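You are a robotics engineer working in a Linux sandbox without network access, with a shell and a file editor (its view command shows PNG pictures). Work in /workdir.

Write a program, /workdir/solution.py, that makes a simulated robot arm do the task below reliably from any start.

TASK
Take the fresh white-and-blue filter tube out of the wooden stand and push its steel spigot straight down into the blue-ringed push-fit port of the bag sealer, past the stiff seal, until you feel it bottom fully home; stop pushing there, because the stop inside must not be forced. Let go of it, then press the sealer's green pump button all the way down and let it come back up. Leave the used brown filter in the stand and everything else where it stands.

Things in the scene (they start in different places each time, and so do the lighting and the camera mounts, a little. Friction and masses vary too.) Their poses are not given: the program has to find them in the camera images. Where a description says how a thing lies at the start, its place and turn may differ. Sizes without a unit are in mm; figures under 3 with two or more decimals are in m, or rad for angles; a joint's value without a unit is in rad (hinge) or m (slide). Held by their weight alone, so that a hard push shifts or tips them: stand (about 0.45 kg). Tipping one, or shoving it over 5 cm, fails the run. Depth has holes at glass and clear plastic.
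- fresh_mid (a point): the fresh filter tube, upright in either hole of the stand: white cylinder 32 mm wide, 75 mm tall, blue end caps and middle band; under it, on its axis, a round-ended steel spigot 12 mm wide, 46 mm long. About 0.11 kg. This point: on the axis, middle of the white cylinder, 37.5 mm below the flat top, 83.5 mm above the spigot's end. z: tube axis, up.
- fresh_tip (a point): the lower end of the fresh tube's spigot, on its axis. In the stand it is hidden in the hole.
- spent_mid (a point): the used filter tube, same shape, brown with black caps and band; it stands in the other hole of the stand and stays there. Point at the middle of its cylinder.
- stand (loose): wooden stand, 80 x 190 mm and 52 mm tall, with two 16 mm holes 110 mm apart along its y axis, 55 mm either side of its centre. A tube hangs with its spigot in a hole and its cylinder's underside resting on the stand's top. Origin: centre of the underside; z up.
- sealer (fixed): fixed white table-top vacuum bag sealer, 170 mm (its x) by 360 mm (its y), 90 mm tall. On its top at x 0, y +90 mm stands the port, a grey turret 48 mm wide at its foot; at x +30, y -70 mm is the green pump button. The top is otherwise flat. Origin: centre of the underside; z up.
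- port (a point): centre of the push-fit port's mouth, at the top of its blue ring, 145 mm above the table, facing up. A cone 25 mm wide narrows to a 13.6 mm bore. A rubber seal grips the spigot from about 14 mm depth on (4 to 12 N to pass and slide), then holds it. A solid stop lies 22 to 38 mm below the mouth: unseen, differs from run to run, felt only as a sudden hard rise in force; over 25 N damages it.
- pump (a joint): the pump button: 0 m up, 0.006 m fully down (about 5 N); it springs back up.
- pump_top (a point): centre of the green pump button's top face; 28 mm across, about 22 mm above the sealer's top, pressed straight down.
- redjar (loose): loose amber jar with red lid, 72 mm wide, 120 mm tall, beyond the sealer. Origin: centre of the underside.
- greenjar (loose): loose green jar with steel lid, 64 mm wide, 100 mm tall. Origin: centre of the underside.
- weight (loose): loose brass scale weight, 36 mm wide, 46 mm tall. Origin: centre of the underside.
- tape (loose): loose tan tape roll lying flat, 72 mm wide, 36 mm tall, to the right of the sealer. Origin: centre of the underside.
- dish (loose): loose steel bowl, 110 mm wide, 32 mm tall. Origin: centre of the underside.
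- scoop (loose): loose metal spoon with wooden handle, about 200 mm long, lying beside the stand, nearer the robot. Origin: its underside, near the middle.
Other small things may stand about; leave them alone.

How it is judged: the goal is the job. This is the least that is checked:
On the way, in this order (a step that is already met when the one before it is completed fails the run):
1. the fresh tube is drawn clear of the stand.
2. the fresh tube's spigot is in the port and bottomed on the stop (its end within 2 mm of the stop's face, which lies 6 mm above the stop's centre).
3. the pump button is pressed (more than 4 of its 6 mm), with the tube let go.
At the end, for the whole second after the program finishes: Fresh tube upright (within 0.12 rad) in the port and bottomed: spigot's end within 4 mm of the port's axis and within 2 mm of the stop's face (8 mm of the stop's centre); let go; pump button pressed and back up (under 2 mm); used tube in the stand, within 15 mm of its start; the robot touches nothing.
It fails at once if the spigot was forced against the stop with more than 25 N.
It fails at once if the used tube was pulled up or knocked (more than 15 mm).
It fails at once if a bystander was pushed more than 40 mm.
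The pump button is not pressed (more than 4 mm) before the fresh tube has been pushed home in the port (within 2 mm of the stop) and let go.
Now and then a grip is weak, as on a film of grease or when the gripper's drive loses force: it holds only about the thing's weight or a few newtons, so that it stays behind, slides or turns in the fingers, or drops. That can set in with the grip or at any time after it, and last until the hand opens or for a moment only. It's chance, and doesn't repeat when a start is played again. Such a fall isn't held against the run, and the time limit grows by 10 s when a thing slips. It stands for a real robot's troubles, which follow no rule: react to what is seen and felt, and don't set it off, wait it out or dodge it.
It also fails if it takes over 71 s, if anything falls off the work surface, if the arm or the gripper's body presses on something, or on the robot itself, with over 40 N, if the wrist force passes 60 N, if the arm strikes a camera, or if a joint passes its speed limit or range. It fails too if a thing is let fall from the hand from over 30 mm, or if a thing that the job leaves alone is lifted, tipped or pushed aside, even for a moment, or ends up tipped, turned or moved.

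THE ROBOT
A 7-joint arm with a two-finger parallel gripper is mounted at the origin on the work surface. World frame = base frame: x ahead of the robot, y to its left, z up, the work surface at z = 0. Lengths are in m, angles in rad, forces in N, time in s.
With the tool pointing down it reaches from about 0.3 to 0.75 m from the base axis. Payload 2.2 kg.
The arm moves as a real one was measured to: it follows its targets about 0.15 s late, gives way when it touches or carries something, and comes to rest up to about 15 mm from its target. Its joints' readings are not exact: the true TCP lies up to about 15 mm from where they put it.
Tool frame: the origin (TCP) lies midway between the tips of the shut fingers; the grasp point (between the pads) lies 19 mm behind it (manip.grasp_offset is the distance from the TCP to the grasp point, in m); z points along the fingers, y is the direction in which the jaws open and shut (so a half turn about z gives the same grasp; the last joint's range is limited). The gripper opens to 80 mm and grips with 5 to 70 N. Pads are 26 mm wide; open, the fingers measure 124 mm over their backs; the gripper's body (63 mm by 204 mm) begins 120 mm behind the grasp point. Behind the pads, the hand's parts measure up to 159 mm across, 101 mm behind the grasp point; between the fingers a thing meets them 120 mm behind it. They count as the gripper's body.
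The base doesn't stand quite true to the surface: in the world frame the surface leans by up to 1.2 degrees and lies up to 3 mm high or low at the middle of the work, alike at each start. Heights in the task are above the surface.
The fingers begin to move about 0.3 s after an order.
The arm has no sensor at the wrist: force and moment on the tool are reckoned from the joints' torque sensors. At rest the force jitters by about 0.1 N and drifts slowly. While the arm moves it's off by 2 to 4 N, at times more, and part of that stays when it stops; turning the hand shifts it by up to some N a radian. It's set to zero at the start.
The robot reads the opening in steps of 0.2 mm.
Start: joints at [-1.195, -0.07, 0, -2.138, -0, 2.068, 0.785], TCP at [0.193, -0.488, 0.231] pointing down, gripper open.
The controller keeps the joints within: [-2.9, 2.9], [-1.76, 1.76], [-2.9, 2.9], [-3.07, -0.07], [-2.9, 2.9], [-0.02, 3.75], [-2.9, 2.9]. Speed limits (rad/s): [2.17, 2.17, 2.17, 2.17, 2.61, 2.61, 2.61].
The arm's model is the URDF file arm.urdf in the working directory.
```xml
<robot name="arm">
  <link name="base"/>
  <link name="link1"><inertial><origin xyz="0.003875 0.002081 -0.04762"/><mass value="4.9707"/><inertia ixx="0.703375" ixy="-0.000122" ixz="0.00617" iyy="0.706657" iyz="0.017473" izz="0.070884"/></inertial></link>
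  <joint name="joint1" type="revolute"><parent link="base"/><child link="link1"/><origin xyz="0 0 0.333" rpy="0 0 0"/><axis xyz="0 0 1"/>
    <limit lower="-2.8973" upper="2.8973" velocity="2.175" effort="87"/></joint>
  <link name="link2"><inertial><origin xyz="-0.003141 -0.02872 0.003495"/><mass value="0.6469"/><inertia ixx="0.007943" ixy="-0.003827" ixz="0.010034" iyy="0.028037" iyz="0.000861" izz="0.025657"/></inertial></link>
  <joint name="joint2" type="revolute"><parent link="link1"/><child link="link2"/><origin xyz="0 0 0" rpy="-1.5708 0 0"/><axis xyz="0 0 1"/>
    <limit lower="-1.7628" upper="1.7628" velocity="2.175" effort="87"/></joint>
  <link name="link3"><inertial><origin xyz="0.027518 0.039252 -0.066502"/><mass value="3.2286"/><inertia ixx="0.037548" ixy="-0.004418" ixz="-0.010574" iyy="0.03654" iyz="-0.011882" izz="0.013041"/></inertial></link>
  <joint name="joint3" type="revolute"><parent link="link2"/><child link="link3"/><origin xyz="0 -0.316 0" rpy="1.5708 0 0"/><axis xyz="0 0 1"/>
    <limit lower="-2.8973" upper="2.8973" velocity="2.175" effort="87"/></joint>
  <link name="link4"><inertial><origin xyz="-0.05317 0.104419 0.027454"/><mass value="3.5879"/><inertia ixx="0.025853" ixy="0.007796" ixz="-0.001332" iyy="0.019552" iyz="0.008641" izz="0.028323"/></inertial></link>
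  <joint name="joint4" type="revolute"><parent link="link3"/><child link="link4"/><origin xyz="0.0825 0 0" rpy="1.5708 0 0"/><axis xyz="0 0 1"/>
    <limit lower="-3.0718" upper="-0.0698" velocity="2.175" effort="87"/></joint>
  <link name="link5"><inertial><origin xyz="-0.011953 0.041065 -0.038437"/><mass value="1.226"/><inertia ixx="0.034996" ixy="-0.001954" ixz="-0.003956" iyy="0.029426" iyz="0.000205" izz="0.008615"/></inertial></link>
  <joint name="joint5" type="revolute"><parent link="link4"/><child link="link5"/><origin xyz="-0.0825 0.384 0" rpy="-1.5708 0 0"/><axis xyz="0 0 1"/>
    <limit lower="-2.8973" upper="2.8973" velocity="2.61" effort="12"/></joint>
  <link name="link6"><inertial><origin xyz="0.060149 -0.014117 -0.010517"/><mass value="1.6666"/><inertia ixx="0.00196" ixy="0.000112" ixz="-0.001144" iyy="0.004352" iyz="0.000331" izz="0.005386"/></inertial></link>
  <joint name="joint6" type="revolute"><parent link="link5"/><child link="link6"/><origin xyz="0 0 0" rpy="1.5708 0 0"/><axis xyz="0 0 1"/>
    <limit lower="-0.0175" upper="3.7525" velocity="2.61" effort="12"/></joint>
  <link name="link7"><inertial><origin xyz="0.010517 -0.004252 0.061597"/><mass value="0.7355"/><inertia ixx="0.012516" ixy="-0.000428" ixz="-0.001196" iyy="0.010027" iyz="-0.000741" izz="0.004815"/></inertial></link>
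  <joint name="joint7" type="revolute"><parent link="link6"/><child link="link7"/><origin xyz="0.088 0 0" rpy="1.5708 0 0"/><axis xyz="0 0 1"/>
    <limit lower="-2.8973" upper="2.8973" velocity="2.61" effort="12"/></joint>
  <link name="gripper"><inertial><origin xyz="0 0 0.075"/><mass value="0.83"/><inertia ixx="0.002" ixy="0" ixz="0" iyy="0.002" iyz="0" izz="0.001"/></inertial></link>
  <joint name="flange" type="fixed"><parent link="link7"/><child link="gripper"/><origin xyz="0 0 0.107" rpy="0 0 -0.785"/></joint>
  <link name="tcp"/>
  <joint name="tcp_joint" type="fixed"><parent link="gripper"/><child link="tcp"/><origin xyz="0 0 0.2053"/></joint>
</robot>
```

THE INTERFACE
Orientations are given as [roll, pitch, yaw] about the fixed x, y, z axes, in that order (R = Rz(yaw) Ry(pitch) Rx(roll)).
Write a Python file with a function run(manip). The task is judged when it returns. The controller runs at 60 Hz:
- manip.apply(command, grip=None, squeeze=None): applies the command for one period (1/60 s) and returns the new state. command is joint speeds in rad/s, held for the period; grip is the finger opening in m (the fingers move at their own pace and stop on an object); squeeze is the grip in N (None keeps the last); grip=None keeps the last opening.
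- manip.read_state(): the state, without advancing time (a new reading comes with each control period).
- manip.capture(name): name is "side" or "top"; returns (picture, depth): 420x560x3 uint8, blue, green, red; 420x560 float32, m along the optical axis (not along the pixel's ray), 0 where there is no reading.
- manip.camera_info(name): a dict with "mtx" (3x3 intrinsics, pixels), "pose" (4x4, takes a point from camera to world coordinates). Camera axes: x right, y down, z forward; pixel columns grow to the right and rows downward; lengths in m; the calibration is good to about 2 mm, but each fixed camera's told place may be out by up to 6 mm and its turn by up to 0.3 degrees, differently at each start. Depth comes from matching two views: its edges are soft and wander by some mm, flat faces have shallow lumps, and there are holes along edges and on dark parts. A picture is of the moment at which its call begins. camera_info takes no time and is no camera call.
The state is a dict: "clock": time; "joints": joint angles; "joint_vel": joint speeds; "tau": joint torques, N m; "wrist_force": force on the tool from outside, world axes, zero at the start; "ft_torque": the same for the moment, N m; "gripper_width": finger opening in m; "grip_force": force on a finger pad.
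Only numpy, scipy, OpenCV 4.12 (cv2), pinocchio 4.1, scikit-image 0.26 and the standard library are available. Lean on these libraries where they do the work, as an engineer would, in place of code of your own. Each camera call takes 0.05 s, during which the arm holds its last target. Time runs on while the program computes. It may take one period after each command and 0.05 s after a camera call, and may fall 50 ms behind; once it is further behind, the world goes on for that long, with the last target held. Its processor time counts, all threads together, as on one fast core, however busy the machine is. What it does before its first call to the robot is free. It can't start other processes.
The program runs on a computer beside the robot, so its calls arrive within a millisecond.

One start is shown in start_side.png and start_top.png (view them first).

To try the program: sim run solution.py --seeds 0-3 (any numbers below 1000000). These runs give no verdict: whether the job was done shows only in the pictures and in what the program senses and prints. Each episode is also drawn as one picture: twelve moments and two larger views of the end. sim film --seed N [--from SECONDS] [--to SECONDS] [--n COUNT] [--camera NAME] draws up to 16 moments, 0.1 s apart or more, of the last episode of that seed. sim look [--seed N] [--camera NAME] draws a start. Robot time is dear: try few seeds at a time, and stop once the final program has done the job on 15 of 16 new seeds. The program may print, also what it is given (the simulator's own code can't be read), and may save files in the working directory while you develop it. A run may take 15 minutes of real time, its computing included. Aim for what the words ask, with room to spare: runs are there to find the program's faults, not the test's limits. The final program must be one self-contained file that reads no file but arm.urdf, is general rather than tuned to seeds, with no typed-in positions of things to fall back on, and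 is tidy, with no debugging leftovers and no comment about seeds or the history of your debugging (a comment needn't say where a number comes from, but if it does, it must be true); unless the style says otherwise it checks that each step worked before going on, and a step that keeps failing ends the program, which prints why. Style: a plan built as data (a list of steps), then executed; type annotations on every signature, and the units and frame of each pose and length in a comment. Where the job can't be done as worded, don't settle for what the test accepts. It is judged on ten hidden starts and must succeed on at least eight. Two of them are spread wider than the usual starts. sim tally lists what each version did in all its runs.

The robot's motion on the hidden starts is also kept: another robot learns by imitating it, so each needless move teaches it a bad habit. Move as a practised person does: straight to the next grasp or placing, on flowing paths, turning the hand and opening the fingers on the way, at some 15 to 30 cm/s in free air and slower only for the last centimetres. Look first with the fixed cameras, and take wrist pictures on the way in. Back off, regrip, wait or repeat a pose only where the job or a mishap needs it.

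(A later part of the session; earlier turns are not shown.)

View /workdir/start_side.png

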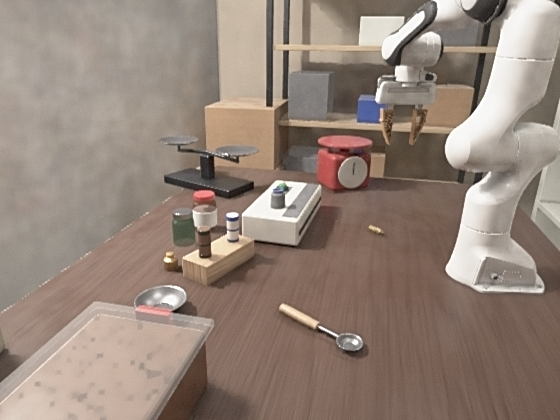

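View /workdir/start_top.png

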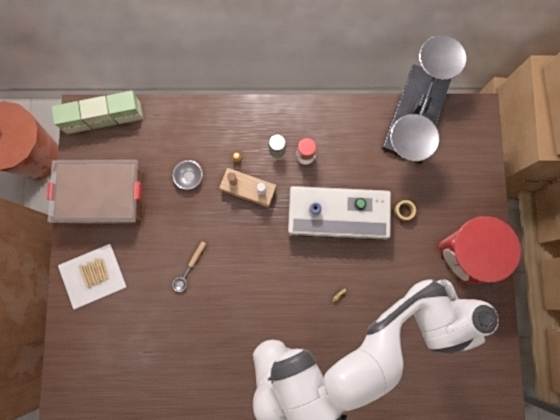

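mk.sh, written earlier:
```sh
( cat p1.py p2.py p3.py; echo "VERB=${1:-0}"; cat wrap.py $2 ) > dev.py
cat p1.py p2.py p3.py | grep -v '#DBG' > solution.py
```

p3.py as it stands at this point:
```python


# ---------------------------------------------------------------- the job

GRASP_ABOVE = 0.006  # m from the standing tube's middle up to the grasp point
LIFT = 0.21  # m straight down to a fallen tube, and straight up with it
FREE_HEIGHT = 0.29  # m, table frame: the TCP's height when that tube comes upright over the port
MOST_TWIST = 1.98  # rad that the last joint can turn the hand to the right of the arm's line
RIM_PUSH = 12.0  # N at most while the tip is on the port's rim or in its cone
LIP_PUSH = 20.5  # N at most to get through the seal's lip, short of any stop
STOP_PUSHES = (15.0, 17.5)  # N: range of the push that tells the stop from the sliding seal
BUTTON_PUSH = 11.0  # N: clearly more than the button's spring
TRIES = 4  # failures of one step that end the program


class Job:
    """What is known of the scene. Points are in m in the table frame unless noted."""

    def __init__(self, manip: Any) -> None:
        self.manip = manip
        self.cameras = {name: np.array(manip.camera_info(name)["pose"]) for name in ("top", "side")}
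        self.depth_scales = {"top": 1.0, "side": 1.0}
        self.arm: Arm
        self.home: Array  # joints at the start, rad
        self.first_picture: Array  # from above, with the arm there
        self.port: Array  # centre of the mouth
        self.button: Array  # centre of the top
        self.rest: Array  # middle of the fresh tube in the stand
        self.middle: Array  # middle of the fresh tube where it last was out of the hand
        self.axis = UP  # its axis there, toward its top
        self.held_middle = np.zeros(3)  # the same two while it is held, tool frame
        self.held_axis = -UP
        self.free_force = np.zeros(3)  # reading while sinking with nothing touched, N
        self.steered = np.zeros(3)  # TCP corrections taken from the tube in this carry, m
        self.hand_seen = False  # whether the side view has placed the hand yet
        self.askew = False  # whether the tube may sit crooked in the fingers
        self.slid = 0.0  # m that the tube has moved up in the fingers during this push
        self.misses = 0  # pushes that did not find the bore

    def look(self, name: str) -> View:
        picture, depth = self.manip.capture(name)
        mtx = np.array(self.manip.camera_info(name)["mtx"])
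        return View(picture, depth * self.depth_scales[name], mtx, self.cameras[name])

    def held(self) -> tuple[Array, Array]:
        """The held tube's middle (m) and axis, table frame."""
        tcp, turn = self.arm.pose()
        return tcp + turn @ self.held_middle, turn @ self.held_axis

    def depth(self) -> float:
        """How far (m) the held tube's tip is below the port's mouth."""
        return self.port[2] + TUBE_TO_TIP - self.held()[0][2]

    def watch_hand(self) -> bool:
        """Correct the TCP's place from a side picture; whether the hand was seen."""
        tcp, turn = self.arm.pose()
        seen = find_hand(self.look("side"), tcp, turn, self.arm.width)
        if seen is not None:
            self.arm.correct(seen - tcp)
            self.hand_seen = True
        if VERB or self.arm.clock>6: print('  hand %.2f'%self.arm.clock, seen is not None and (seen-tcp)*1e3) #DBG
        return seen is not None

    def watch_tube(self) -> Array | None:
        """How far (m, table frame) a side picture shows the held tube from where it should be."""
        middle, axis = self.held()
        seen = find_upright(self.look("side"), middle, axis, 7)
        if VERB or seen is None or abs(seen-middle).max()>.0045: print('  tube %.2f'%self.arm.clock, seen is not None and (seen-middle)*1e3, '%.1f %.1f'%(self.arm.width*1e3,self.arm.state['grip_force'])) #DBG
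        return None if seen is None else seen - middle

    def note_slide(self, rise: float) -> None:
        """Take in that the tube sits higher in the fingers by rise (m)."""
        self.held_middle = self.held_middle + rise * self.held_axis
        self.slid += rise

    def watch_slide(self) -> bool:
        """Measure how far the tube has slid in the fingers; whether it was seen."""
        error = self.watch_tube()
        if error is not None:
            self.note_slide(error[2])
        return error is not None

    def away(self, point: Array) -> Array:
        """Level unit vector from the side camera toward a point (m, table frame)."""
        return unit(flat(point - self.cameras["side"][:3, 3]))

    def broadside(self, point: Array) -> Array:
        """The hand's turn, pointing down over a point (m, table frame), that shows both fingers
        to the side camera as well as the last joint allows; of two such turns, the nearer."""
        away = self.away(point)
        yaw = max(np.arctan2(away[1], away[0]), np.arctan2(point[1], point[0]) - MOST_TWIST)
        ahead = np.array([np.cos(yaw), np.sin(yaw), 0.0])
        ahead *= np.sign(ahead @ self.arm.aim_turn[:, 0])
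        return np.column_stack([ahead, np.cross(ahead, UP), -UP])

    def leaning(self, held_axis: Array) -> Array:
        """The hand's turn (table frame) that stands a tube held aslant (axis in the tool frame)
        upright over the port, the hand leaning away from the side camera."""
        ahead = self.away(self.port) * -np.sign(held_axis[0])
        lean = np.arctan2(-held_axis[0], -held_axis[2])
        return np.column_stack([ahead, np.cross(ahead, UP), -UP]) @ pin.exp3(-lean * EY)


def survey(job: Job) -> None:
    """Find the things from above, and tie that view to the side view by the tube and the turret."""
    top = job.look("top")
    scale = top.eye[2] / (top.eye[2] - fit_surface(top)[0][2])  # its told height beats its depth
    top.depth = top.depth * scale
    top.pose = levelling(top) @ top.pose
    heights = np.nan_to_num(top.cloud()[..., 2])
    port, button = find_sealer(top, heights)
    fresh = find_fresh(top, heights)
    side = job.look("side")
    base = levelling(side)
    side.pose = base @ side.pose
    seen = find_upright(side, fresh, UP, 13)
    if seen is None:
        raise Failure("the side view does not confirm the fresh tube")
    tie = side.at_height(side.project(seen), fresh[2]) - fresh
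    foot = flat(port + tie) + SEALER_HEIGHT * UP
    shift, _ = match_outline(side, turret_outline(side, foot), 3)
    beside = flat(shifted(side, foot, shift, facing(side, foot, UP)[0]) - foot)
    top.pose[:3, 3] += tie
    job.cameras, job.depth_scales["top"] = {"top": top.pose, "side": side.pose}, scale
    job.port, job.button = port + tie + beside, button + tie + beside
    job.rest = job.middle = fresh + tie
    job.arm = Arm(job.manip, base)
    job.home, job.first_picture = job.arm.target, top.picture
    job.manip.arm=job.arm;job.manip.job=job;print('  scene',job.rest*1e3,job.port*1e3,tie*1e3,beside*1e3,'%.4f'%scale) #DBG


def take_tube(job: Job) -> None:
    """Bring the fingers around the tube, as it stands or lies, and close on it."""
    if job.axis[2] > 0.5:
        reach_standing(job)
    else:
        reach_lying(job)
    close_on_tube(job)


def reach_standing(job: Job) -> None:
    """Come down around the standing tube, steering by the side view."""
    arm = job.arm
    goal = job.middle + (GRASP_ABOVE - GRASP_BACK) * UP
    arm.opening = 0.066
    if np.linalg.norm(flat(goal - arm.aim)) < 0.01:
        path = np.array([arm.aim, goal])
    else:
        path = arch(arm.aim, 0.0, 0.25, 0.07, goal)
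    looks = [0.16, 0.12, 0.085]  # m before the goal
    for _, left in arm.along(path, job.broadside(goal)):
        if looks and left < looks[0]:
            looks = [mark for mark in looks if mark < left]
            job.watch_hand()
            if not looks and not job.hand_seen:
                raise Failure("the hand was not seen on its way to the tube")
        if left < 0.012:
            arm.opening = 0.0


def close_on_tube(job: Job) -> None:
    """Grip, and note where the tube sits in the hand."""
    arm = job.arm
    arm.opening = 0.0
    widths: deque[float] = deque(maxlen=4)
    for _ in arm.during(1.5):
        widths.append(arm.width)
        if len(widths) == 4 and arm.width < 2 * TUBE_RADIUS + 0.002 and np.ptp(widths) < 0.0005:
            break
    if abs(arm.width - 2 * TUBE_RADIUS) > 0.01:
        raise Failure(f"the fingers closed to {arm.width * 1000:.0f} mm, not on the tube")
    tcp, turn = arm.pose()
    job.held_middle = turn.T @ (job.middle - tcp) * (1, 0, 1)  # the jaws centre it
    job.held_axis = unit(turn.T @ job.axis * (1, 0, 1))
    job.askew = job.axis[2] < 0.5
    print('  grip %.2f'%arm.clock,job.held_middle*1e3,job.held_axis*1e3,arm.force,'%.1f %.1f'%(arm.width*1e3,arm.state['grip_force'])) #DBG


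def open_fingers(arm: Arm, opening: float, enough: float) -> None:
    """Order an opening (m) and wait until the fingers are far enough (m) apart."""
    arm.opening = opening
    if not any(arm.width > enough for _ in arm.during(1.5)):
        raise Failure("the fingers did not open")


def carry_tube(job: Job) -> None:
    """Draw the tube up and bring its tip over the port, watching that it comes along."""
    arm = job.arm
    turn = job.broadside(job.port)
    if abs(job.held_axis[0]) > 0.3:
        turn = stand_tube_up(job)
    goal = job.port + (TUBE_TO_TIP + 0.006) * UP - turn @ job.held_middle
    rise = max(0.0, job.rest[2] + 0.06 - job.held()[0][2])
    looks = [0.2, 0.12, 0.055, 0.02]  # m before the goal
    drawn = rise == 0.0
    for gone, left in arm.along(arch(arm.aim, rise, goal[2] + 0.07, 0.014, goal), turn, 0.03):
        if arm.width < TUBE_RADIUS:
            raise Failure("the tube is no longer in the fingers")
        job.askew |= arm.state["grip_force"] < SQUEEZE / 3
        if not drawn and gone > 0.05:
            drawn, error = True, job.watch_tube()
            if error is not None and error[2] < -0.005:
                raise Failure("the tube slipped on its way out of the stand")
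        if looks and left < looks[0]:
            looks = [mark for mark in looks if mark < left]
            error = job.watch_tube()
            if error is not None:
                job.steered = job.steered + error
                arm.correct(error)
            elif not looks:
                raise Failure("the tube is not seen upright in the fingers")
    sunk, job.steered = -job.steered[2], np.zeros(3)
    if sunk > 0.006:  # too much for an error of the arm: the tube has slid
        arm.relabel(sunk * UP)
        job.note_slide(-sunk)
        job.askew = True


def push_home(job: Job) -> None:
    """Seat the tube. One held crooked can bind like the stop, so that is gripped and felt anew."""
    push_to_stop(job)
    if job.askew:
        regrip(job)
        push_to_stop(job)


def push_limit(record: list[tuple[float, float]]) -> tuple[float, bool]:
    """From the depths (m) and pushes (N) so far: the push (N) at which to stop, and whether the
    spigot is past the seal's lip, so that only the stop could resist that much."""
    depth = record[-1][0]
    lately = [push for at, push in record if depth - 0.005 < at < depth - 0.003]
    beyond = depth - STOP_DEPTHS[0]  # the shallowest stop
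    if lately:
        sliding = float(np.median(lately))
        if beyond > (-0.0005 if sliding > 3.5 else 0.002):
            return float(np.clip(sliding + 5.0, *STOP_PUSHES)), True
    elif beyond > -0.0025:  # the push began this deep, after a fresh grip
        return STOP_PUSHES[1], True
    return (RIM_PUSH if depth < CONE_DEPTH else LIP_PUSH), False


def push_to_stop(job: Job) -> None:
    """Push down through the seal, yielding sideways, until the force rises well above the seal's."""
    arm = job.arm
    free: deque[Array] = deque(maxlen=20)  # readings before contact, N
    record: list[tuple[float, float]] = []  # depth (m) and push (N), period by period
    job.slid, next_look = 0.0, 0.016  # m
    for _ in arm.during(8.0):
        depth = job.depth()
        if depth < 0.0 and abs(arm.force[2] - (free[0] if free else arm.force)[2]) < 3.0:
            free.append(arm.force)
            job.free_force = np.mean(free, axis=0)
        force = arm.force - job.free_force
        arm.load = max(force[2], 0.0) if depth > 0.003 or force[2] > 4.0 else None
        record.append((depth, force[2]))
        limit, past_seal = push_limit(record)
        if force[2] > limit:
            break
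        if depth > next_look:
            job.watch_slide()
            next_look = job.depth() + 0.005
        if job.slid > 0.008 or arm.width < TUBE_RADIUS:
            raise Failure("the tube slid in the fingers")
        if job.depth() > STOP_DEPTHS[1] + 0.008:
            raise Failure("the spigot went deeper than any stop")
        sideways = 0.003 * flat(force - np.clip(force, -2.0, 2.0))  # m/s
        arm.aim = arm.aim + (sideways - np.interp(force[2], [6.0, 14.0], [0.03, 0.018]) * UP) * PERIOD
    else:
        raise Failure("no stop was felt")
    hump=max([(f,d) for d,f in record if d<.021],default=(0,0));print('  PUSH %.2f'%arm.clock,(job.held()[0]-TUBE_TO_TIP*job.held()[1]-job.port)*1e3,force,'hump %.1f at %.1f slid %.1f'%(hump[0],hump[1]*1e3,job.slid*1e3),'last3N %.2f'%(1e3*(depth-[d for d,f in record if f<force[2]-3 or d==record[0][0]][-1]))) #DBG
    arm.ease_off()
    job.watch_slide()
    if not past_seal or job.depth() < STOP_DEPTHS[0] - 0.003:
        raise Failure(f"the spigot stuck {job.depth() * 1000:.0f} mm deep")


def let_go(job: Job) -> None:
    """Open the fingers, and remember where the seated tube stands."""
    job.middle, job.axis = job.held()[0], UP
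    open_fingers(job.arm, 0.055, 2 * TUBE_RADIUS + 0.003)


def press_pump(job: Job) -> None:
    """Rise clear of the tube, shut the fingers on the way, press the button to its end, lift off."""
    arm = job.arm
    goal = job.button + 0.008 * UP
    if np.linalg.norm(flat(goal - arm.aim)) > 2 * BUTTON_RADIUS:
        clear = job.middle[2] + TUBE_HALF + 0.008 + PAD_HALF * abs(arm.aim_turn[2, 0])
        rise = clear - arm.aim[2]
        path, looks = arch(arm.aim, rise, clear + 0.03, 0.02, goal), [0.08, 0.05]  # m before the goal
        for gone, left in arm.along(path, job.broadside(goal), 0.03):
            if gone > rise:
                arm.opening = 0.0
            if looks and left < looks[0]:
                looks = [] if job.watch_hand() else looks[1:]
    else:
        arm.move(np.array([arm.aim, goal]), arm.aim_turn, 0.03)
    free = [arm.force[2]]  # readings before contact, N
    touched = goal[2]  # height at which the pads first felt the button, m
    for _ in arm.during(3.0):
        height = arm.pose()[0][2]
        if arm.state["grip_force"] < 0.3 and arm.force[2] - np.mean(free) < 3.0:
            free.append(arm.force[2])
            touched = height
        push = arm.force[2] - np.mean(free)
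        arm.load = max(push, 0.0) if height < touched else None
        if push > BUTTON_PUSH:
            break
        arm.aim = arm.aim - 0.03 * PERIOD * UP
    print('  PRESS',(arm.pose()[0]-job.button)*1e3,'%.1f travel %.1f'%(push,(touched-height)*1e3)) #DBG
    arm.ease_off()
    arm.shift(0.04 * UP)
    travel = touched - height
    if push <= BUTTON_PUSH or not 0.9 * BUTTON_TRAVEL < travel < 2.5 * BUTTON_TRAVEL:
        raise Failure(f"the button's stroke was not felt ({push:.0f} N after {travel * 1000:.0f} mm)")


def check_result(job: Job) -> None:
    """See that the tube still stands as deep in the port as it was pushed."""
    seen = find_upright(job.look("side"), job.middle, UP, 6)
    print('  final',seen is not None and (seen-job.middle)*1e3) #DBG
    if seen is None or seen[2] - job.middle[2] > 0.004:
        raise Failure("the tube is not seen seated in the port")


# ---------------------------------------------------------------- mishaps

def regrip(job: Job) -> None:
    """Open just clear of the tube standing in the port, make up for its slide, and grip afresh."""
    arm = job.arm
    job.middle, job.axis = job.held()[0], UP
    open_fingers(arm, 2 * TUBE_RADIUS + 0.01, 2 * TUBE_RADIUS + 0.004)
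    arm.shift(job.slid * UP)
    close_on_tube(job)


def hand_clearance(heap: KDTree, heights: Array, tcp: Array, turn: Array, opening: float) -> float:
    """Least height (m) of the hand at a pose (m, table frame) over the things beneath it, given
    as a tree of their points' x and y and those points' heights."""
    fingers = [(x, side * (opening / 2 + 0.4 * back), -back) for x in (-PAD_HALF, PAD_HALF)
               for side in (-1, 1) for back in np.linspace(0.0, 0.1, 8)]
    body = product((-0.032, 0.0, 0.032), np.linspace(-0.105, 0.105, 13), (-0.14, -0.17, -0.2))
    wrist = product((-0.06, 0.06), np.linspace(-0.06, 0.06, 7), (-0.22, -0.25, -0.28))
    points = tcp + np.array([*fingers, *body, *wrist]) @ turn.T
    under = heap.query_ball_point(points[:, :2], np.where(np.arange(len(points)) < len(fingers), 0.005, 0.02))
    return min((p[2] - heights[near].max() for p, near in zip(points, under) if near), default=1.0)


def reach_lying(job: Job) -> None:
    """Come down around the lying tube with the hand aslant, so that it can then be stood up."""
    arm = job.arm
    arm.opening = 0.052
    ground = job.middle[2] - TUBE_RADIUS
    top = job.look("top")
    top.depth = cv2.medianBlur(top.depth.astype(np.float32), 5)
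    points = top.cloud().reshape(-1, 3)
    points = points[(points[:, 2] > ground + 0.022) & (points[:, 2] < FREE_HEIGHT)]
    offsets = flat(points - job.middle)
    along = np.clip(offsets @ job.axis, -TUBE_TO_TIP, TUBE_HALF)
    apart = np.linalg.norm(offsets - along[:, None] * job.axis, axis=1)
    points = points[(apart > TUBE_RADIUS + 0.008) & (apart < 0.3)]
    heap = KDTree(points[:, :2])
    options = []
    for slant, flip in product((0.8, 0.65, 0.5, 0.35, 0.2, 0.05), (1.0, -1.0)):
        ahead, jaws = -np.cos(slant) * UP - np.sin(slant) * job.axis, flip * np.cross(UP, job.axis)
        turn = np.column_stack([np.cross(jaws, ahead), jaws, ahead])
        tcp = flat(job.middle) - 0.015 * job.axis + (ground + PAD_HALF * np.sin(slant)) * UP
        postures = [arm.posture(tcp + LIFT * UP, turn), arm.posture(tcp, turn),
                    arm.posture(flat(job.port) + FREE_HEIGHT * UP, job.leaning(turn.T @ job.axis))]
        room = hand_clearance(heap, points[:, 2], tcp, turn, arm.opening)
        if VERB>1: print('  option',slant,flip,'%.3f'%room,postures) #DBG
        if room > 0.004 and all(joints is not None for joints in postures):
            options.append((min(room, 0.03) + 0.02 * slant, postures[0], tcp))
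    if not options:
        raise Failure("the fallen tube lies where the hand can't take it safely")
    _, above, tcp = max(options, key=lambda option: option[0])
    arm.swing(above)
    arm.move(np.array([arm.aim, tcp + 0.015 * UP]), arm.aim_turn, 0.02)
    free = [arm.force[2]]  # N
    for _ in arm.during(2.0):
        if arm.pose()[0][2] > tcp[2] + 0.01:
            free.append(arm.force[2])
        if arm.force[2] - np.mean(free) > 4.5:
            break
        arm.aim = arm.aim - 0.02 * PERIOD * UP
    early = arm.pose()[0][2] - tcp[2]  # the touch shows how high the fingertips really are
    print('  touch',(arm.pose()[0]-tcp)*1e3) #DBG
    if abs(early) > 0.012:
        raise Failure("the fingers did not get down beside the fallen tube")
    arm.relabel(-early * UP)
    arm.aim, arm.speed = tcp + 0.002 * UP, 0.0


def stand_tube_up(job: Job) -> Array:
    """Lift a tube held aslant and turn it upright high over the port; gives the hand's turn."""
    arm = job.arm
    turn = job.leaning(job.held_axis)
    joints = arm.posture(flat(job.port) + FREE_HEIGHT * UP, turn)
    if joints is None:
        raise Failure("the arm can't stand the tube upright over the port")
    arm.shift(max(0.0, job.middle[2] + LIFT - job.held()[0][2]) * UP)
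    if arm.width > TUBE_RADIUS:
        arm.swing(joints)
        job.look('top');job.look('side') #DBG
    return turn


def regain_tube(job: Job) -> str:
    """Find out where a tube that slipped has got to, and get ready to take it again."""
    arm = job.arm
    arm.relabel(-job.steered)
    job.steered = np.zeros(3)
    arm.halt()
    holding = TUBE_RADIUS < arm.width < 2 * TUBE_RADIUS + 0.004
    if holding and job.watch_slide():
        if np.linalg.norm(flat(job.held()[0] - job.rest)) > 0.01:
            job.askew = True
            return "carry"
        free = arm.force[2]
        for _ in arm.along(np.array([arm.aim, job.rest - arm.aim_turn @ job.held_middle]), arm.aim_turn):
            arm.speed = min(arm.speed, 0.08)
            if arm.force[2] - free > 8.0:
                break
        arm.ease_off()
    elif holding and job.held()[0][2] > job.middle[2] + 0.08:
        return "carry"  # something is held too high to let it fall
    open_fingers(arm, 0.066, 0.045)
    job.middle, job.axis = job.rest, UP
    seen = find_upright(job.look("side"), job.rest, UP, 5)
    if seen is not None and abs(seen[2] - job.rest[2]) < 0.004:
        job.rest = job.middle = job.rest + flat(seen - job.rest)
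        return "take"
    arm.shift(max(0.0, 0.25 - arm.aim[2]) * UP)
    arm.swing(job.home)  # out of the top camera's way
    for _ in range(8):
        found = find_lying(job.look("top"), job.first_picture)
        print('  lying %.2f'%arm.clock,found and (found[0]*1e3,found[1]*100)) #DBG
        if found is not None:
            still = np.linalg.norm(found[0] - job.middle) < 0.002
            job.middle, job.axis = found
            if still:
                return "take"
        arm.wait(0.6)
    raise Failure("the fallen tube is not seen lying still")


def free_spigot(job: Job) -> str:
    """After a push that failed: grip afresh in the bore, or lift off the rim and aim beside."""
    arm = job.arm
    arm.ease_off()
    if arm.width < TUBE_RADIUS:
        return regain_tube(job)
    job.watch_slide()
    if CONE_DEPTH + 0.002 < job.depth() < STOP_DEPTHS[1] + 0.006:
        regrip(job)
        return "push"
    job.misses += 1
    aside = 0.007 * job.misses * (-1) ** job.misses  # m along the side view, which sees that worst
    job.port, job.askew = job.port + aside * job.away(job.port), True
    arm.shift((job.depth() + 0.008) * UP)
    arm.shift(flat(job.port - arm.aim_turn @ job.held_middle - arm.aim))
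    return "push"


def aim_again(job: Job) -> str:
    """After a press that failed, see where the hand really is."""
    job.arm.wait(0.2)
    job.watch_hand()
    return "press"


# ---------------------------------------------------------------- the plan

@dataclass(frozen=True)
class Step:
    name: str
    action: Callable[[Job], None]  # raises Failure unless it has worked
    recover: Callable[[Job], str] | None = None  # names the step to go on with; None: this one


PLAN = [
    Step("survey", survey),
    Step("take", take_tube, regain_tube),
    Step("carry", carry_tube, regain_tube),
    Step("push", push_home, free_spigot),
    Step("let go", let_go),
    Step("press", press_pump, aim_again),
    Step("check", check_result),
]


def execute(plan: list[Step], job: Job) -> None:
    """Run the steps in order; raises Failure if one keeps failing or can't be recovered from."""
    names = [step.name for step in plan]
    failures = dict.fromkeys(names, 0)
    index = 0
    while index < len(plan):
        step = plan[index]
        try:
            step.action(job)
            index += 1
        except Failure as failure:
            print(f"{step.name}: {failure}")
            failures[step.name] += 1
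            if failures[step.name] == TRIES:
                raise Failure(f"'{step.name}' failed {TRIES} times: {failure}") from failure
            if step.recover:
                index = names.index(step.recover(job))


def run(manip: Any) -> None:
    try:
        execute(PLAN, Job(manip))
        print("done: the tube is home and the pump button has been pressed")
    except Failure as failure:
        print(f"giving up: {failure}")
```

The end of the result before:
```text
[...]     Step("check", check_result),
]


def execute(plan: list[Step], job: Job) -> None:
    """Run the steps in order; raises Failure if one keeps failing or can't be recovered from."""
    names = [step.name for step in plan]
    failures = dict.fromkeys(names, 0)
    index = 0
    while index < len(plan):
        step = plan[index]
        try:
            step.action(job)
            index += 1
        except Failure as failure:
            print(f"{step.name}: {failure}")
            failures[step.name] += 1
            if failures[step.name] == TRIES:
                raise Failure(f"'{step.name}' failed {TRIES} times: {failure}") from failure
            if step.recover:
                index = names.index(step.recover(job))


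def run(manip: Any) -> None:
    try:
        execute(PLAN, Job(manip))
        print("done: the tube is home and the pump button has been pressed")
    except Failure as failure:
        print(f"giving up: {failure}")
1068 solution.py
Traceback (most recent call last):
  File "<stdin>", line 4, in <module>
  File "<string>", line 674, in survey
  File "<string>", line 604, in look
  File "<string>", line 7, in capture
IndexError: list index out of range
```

```bash
cd /workdir; python3 - <<'E'
s=open('p3.py').read()
s=s.replace('''        job.askew |= arm.state["grip_force"] < SQUEEZE / 3
''','''        if arm.state["grip_force"] < SQUEEZE / 3:
            job.askew = True
            if gone < rise:
                raise Failure("the grip gave way in the stand")
''')
s=s.replace('''                break
        arm.ease_off()
    elif holding''','''                break
        arm.ease_off()
        if job.held()[0][2] > job.rest[2] + 0.02:
            return "carry"  # it has not gone back into its hole
    elif holding''')
s=s.replace('''mm deep")


def let_go''','''mm deep")
    print(f"push: bottomed {job.depth() * 1000:.0f} mm deep at {force[2]:.0f} N")


def let_go''').replace('''{travel * 1000:.0f} mm)")
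''','''{travel * 1000:.0f} mm)")
    print(f"press: the end was felt {travel * 1000:.0f} mm after first touch")
''')
s=s.replace('''    under = heap.query_ball_point(points[:, :2], np.where(np.arange(len(points)) < len(fingers), 0.005, 0.02))
''','''    margins = np.where(np.arange(len(points)) < len(fingers), 0.005, 0.02)  # m
    under = heap.query_ball_point(points[:, :2], margins)
''').replace("  # its told height beats its depth","  # fits depth to its told height")
open('p3.py','w').write(s)
E
sh mk.sh 0; python3 - <<'E'
import pickle,numpy as np
L=pickle.load(open('d/r_0.26686.pkl','rb'))[1];t=np.array([l[0]['clock'] for l in L]);p=np.array([l[3][2]-l[3][1] for l in L]);T=np.arange(t[0],t[-1],.1)
P=np.column_stack([np.interp(T,t,c) for c in p.T]);print((np.linalg.norm(np.diff(P,axis=0),axis=1)*1e3).round().astype(int))
E
sim run dev.py --seeds 15,44,34,21,47,40 | grep -v drawn
```

```text
[ 0  3 10 18 25 29 30 29 29 29 30 30 30 30 30 30 30 30 30 30 30 30 30 30
 30 30 30 29 26 30 25 18 19 18 12  7  5  3  2  2  0  0  0  0  2  9 19 26
 31 33 32 30 29 29 26 30 33 28 31 25 18 12 10  6  3  3  3  3  3  2  2  3
  2  1  0  0  0  1  3  4  3  3  2  0  0  0  0  0  0  0  0  0  1  1  7 16
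 20 14 11 17 25 28 30 30 28 25 22 16 10  6  3  3  3  4  2  1  2  1  0  0
  1  1  0  4  8  7  6]
seed 15: ran (13.96 s, 0.11 s of it while the program computed)
  peaks (forces smoothed over 0.04 s; joint_speed as a share of its limit): {'wrist_N': 16.38, 'joint_speed': 0.37}
  printed:
    key 0.24242
      scene [600.2 208.8  89.5] [576.8 -50.  145. ] [-0.5 -3.8  0. ] [-1.5 -0.4  0. ] 1.0029
      grip 4.37 [ -0.2  -0.  -11.6] [    1.2     0.  -1000. ] [-2.2  0.1  2.8] 29.3 49.9
      LOW likeness 0.77
      PUSH 8.31 [  1.9   1.2 -25.6] [-0.9  0.7 16.4] hump 14.4 at 15.2 slid 0.3 last3N 0.13
      LOW likeness 0.80
    push: bottomed 26 mm deep at 16 N
      hand 10.17 [ 1.2 -2.6  0.2]
      PRESS [-0.5  0.8 -4.5] 11.1 travel 7.7
    press: the end was felt 8 mm after first touch
      final [-2.  -0.5  0.3]
    done: the tube is home and the pump button has been pressed
seed 44: ran (13.73 s)
  peaks (forces smoothed over 0.04 s; joint_speed as a share of its limit): {'wrist_N': 15.12, 'joint_speed': 0.36}
  printed:
    key 0.26389
      LOW likeness 0.74
      scene [646.5 127.8  89.5] [585.6 -75.  145. ] [-2.8 -7.7  0. ] [-1.1 -0.3  0. ] 0.9979
      grip 4.18 [  0.2  -0.  -11.7] [    1.2     0.  -1000. ] [ 0.2 -0.3  1.3] 29.3 49.9
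      PUSH 8.13 [  1.7  -0.9 -32.9] [ 0.7  0.5 15. ] hump 13.1 at 17.0 slid -0.6 last3N 0.66
    push: bottomed 32 mm deep at 15 N
      hand 10.00 [-0.6 -0.7 -2. ]
      PRESS [-0.3  1.2 -4.5] 11.1 travel 7.7
    press: the end was felt 8 mm after first touch
      final [-2.4 -0.6 -0.5]
    done: the tube is home and the pump button has been pressed
seed 34: ran (15.0 s, 0.12 s of it while the program computed)
  peaks (forces smoothed over 0.04 s; joint_speed as a share of its limit): {'wrist_N': 15.21, 'joint_speed': 0.44}
  printed:
    key 0.24573
      scene [544.5 406.6  89.5] [487.2 -41.6 145. ] [-4.1  6.   0. ] [-2.4 -0.4  0. ] 1.0003
      grip 4.87 [ -0.6  -0.  -11.6] [    2.8     0.  -1000. ] [ 0.8  0.1 -0.7] 29.3 49.9
      PUSH 9.17 [  1.9  -0.7 -24.8] [-0.4 -0.8 15.3] hump 10.7 at 18.2 slid 0.7 last3N 0.23
    push: bottomed 25 mm deep at 15 N
      hand 11.03 [ 0.1  1.7 -1.4]
      PRESS [-0.3  0.6 -9.4] 11.1 travel 7.2
    press: the end was felt 7 mm after first touch
      final [-0.8 -0.1  0.4]
    done: the tube is home and the pump button has been pressed
seed 21: ran (14.46 s, 0.14 s of it while the program computed)
  peaks (forces smoothed over 0.04 s; joint_speed as a share of its limit): {'wrist_N': 14.7, 'joint_speed': 0.44}
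  printed:
    key 0.26668
      scene [384.  258.9  89.5] [579.6 -66.6 145. ] [-12.   -6.4   0. ] [-2.  -0.5  0. ] 1.0054
      grip 4.25 [ -0.6  -0.  -11.2] [    2.6     0.  -1000. ] [2.3 0.6 3.3] 29.3 49.9
      PUSH 8.72 [  2.6  -3.1 -33.2] [ 1.  -1.4 15. ] hump 11.7 at 19.1 slid 0.5 last3N 0.18
    push: bottomed 33 mm deep at 15 N
      hand 10.57 [-1.7  2.9 -0.8]
      PRESS [-0.5  0.1 -7.3] 11.0 travel 7.5
    press: the end was felt 8 mm after first touch
      final [-1.9 -0.5 -0. ]
    done: the tube is home and the pump button has been pressed
seed 47: ran (14.37 s, 0.05 s of it while the program computed)
  peaks (forces smoothed over 0.04 s; joint_speed as a share of its limit): {'wrist_N': 15.49, 'joint_speed': 0.47}
  printed:
    key 0.26878
      scene [664.  202.6  89.5] [574.  -46.6 145. ] [-16.3  -1.7   0. ] [1.  0.3 0. ] 1.0001
      grip 4.42 [  0.2  -0.  -11.7] [    1.4     0.  -1000. ] [1.4 1.8 0.7] 29.3 50.0
      tube 5.35 [ 6.8  2.7 -3.4] 29.3 50.0
      PUSH 8.65 [  1.8   1.4 -37.1] [ 0.4  0.7 15.2] hump 12.8 at 18.4 slid -0.7 last3N 0.16
    push: bottomed 36 mm deep at 15 N
      hand 10.52 [-0.8  0.4  1.3]
      PRESS [-0.2  0.9 -7.7] 11.2 travel 7.3
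    press: the end was felt 7 mm after first touch
      final [-2.2 -0.6 -0.5]
    done: the tube is home and the pump button has been pressed
seed 40: ran (13.42 s, 0.1 s of it while the program computed)
  peaks (forces smoothed over 0.04 s; joint_speed as a share of its limit): {'wrist_N': 15.0, 'joint_speed': 0.42}
  printed:
    key 0.25095
      scene [411.2  99.7  89.5] [579.5 -59.2 145. ] [9.9 5.6 0. ] [-0.4 -0.1  0. ] 0.9930
      grip 3.77 [ -0.3  -0.  -11.3] [    1.5     0.  -1000. ] [ 2.2 -1.1  1.5] 29.3 49.9
      PUSH 7.70 [  1.1  -4.2 -32. ] [ 1.8 -0.5 15.7] hump 11.6 at 18.8 slid -0.9 last3N 0.16
    push: bottomed 31 mm deep at 16 N
      hand 9.57 [ 1.2 -0.2 -0.6]
      PRESS [-0.2  1.1 -6.5] 11.1 travel 7.9
    press: the end was felt 8 mm after first touch
      final [-0.8 -0.2 -0.1]
    done: the tube is home and the pump button has been pressed
6 run
```

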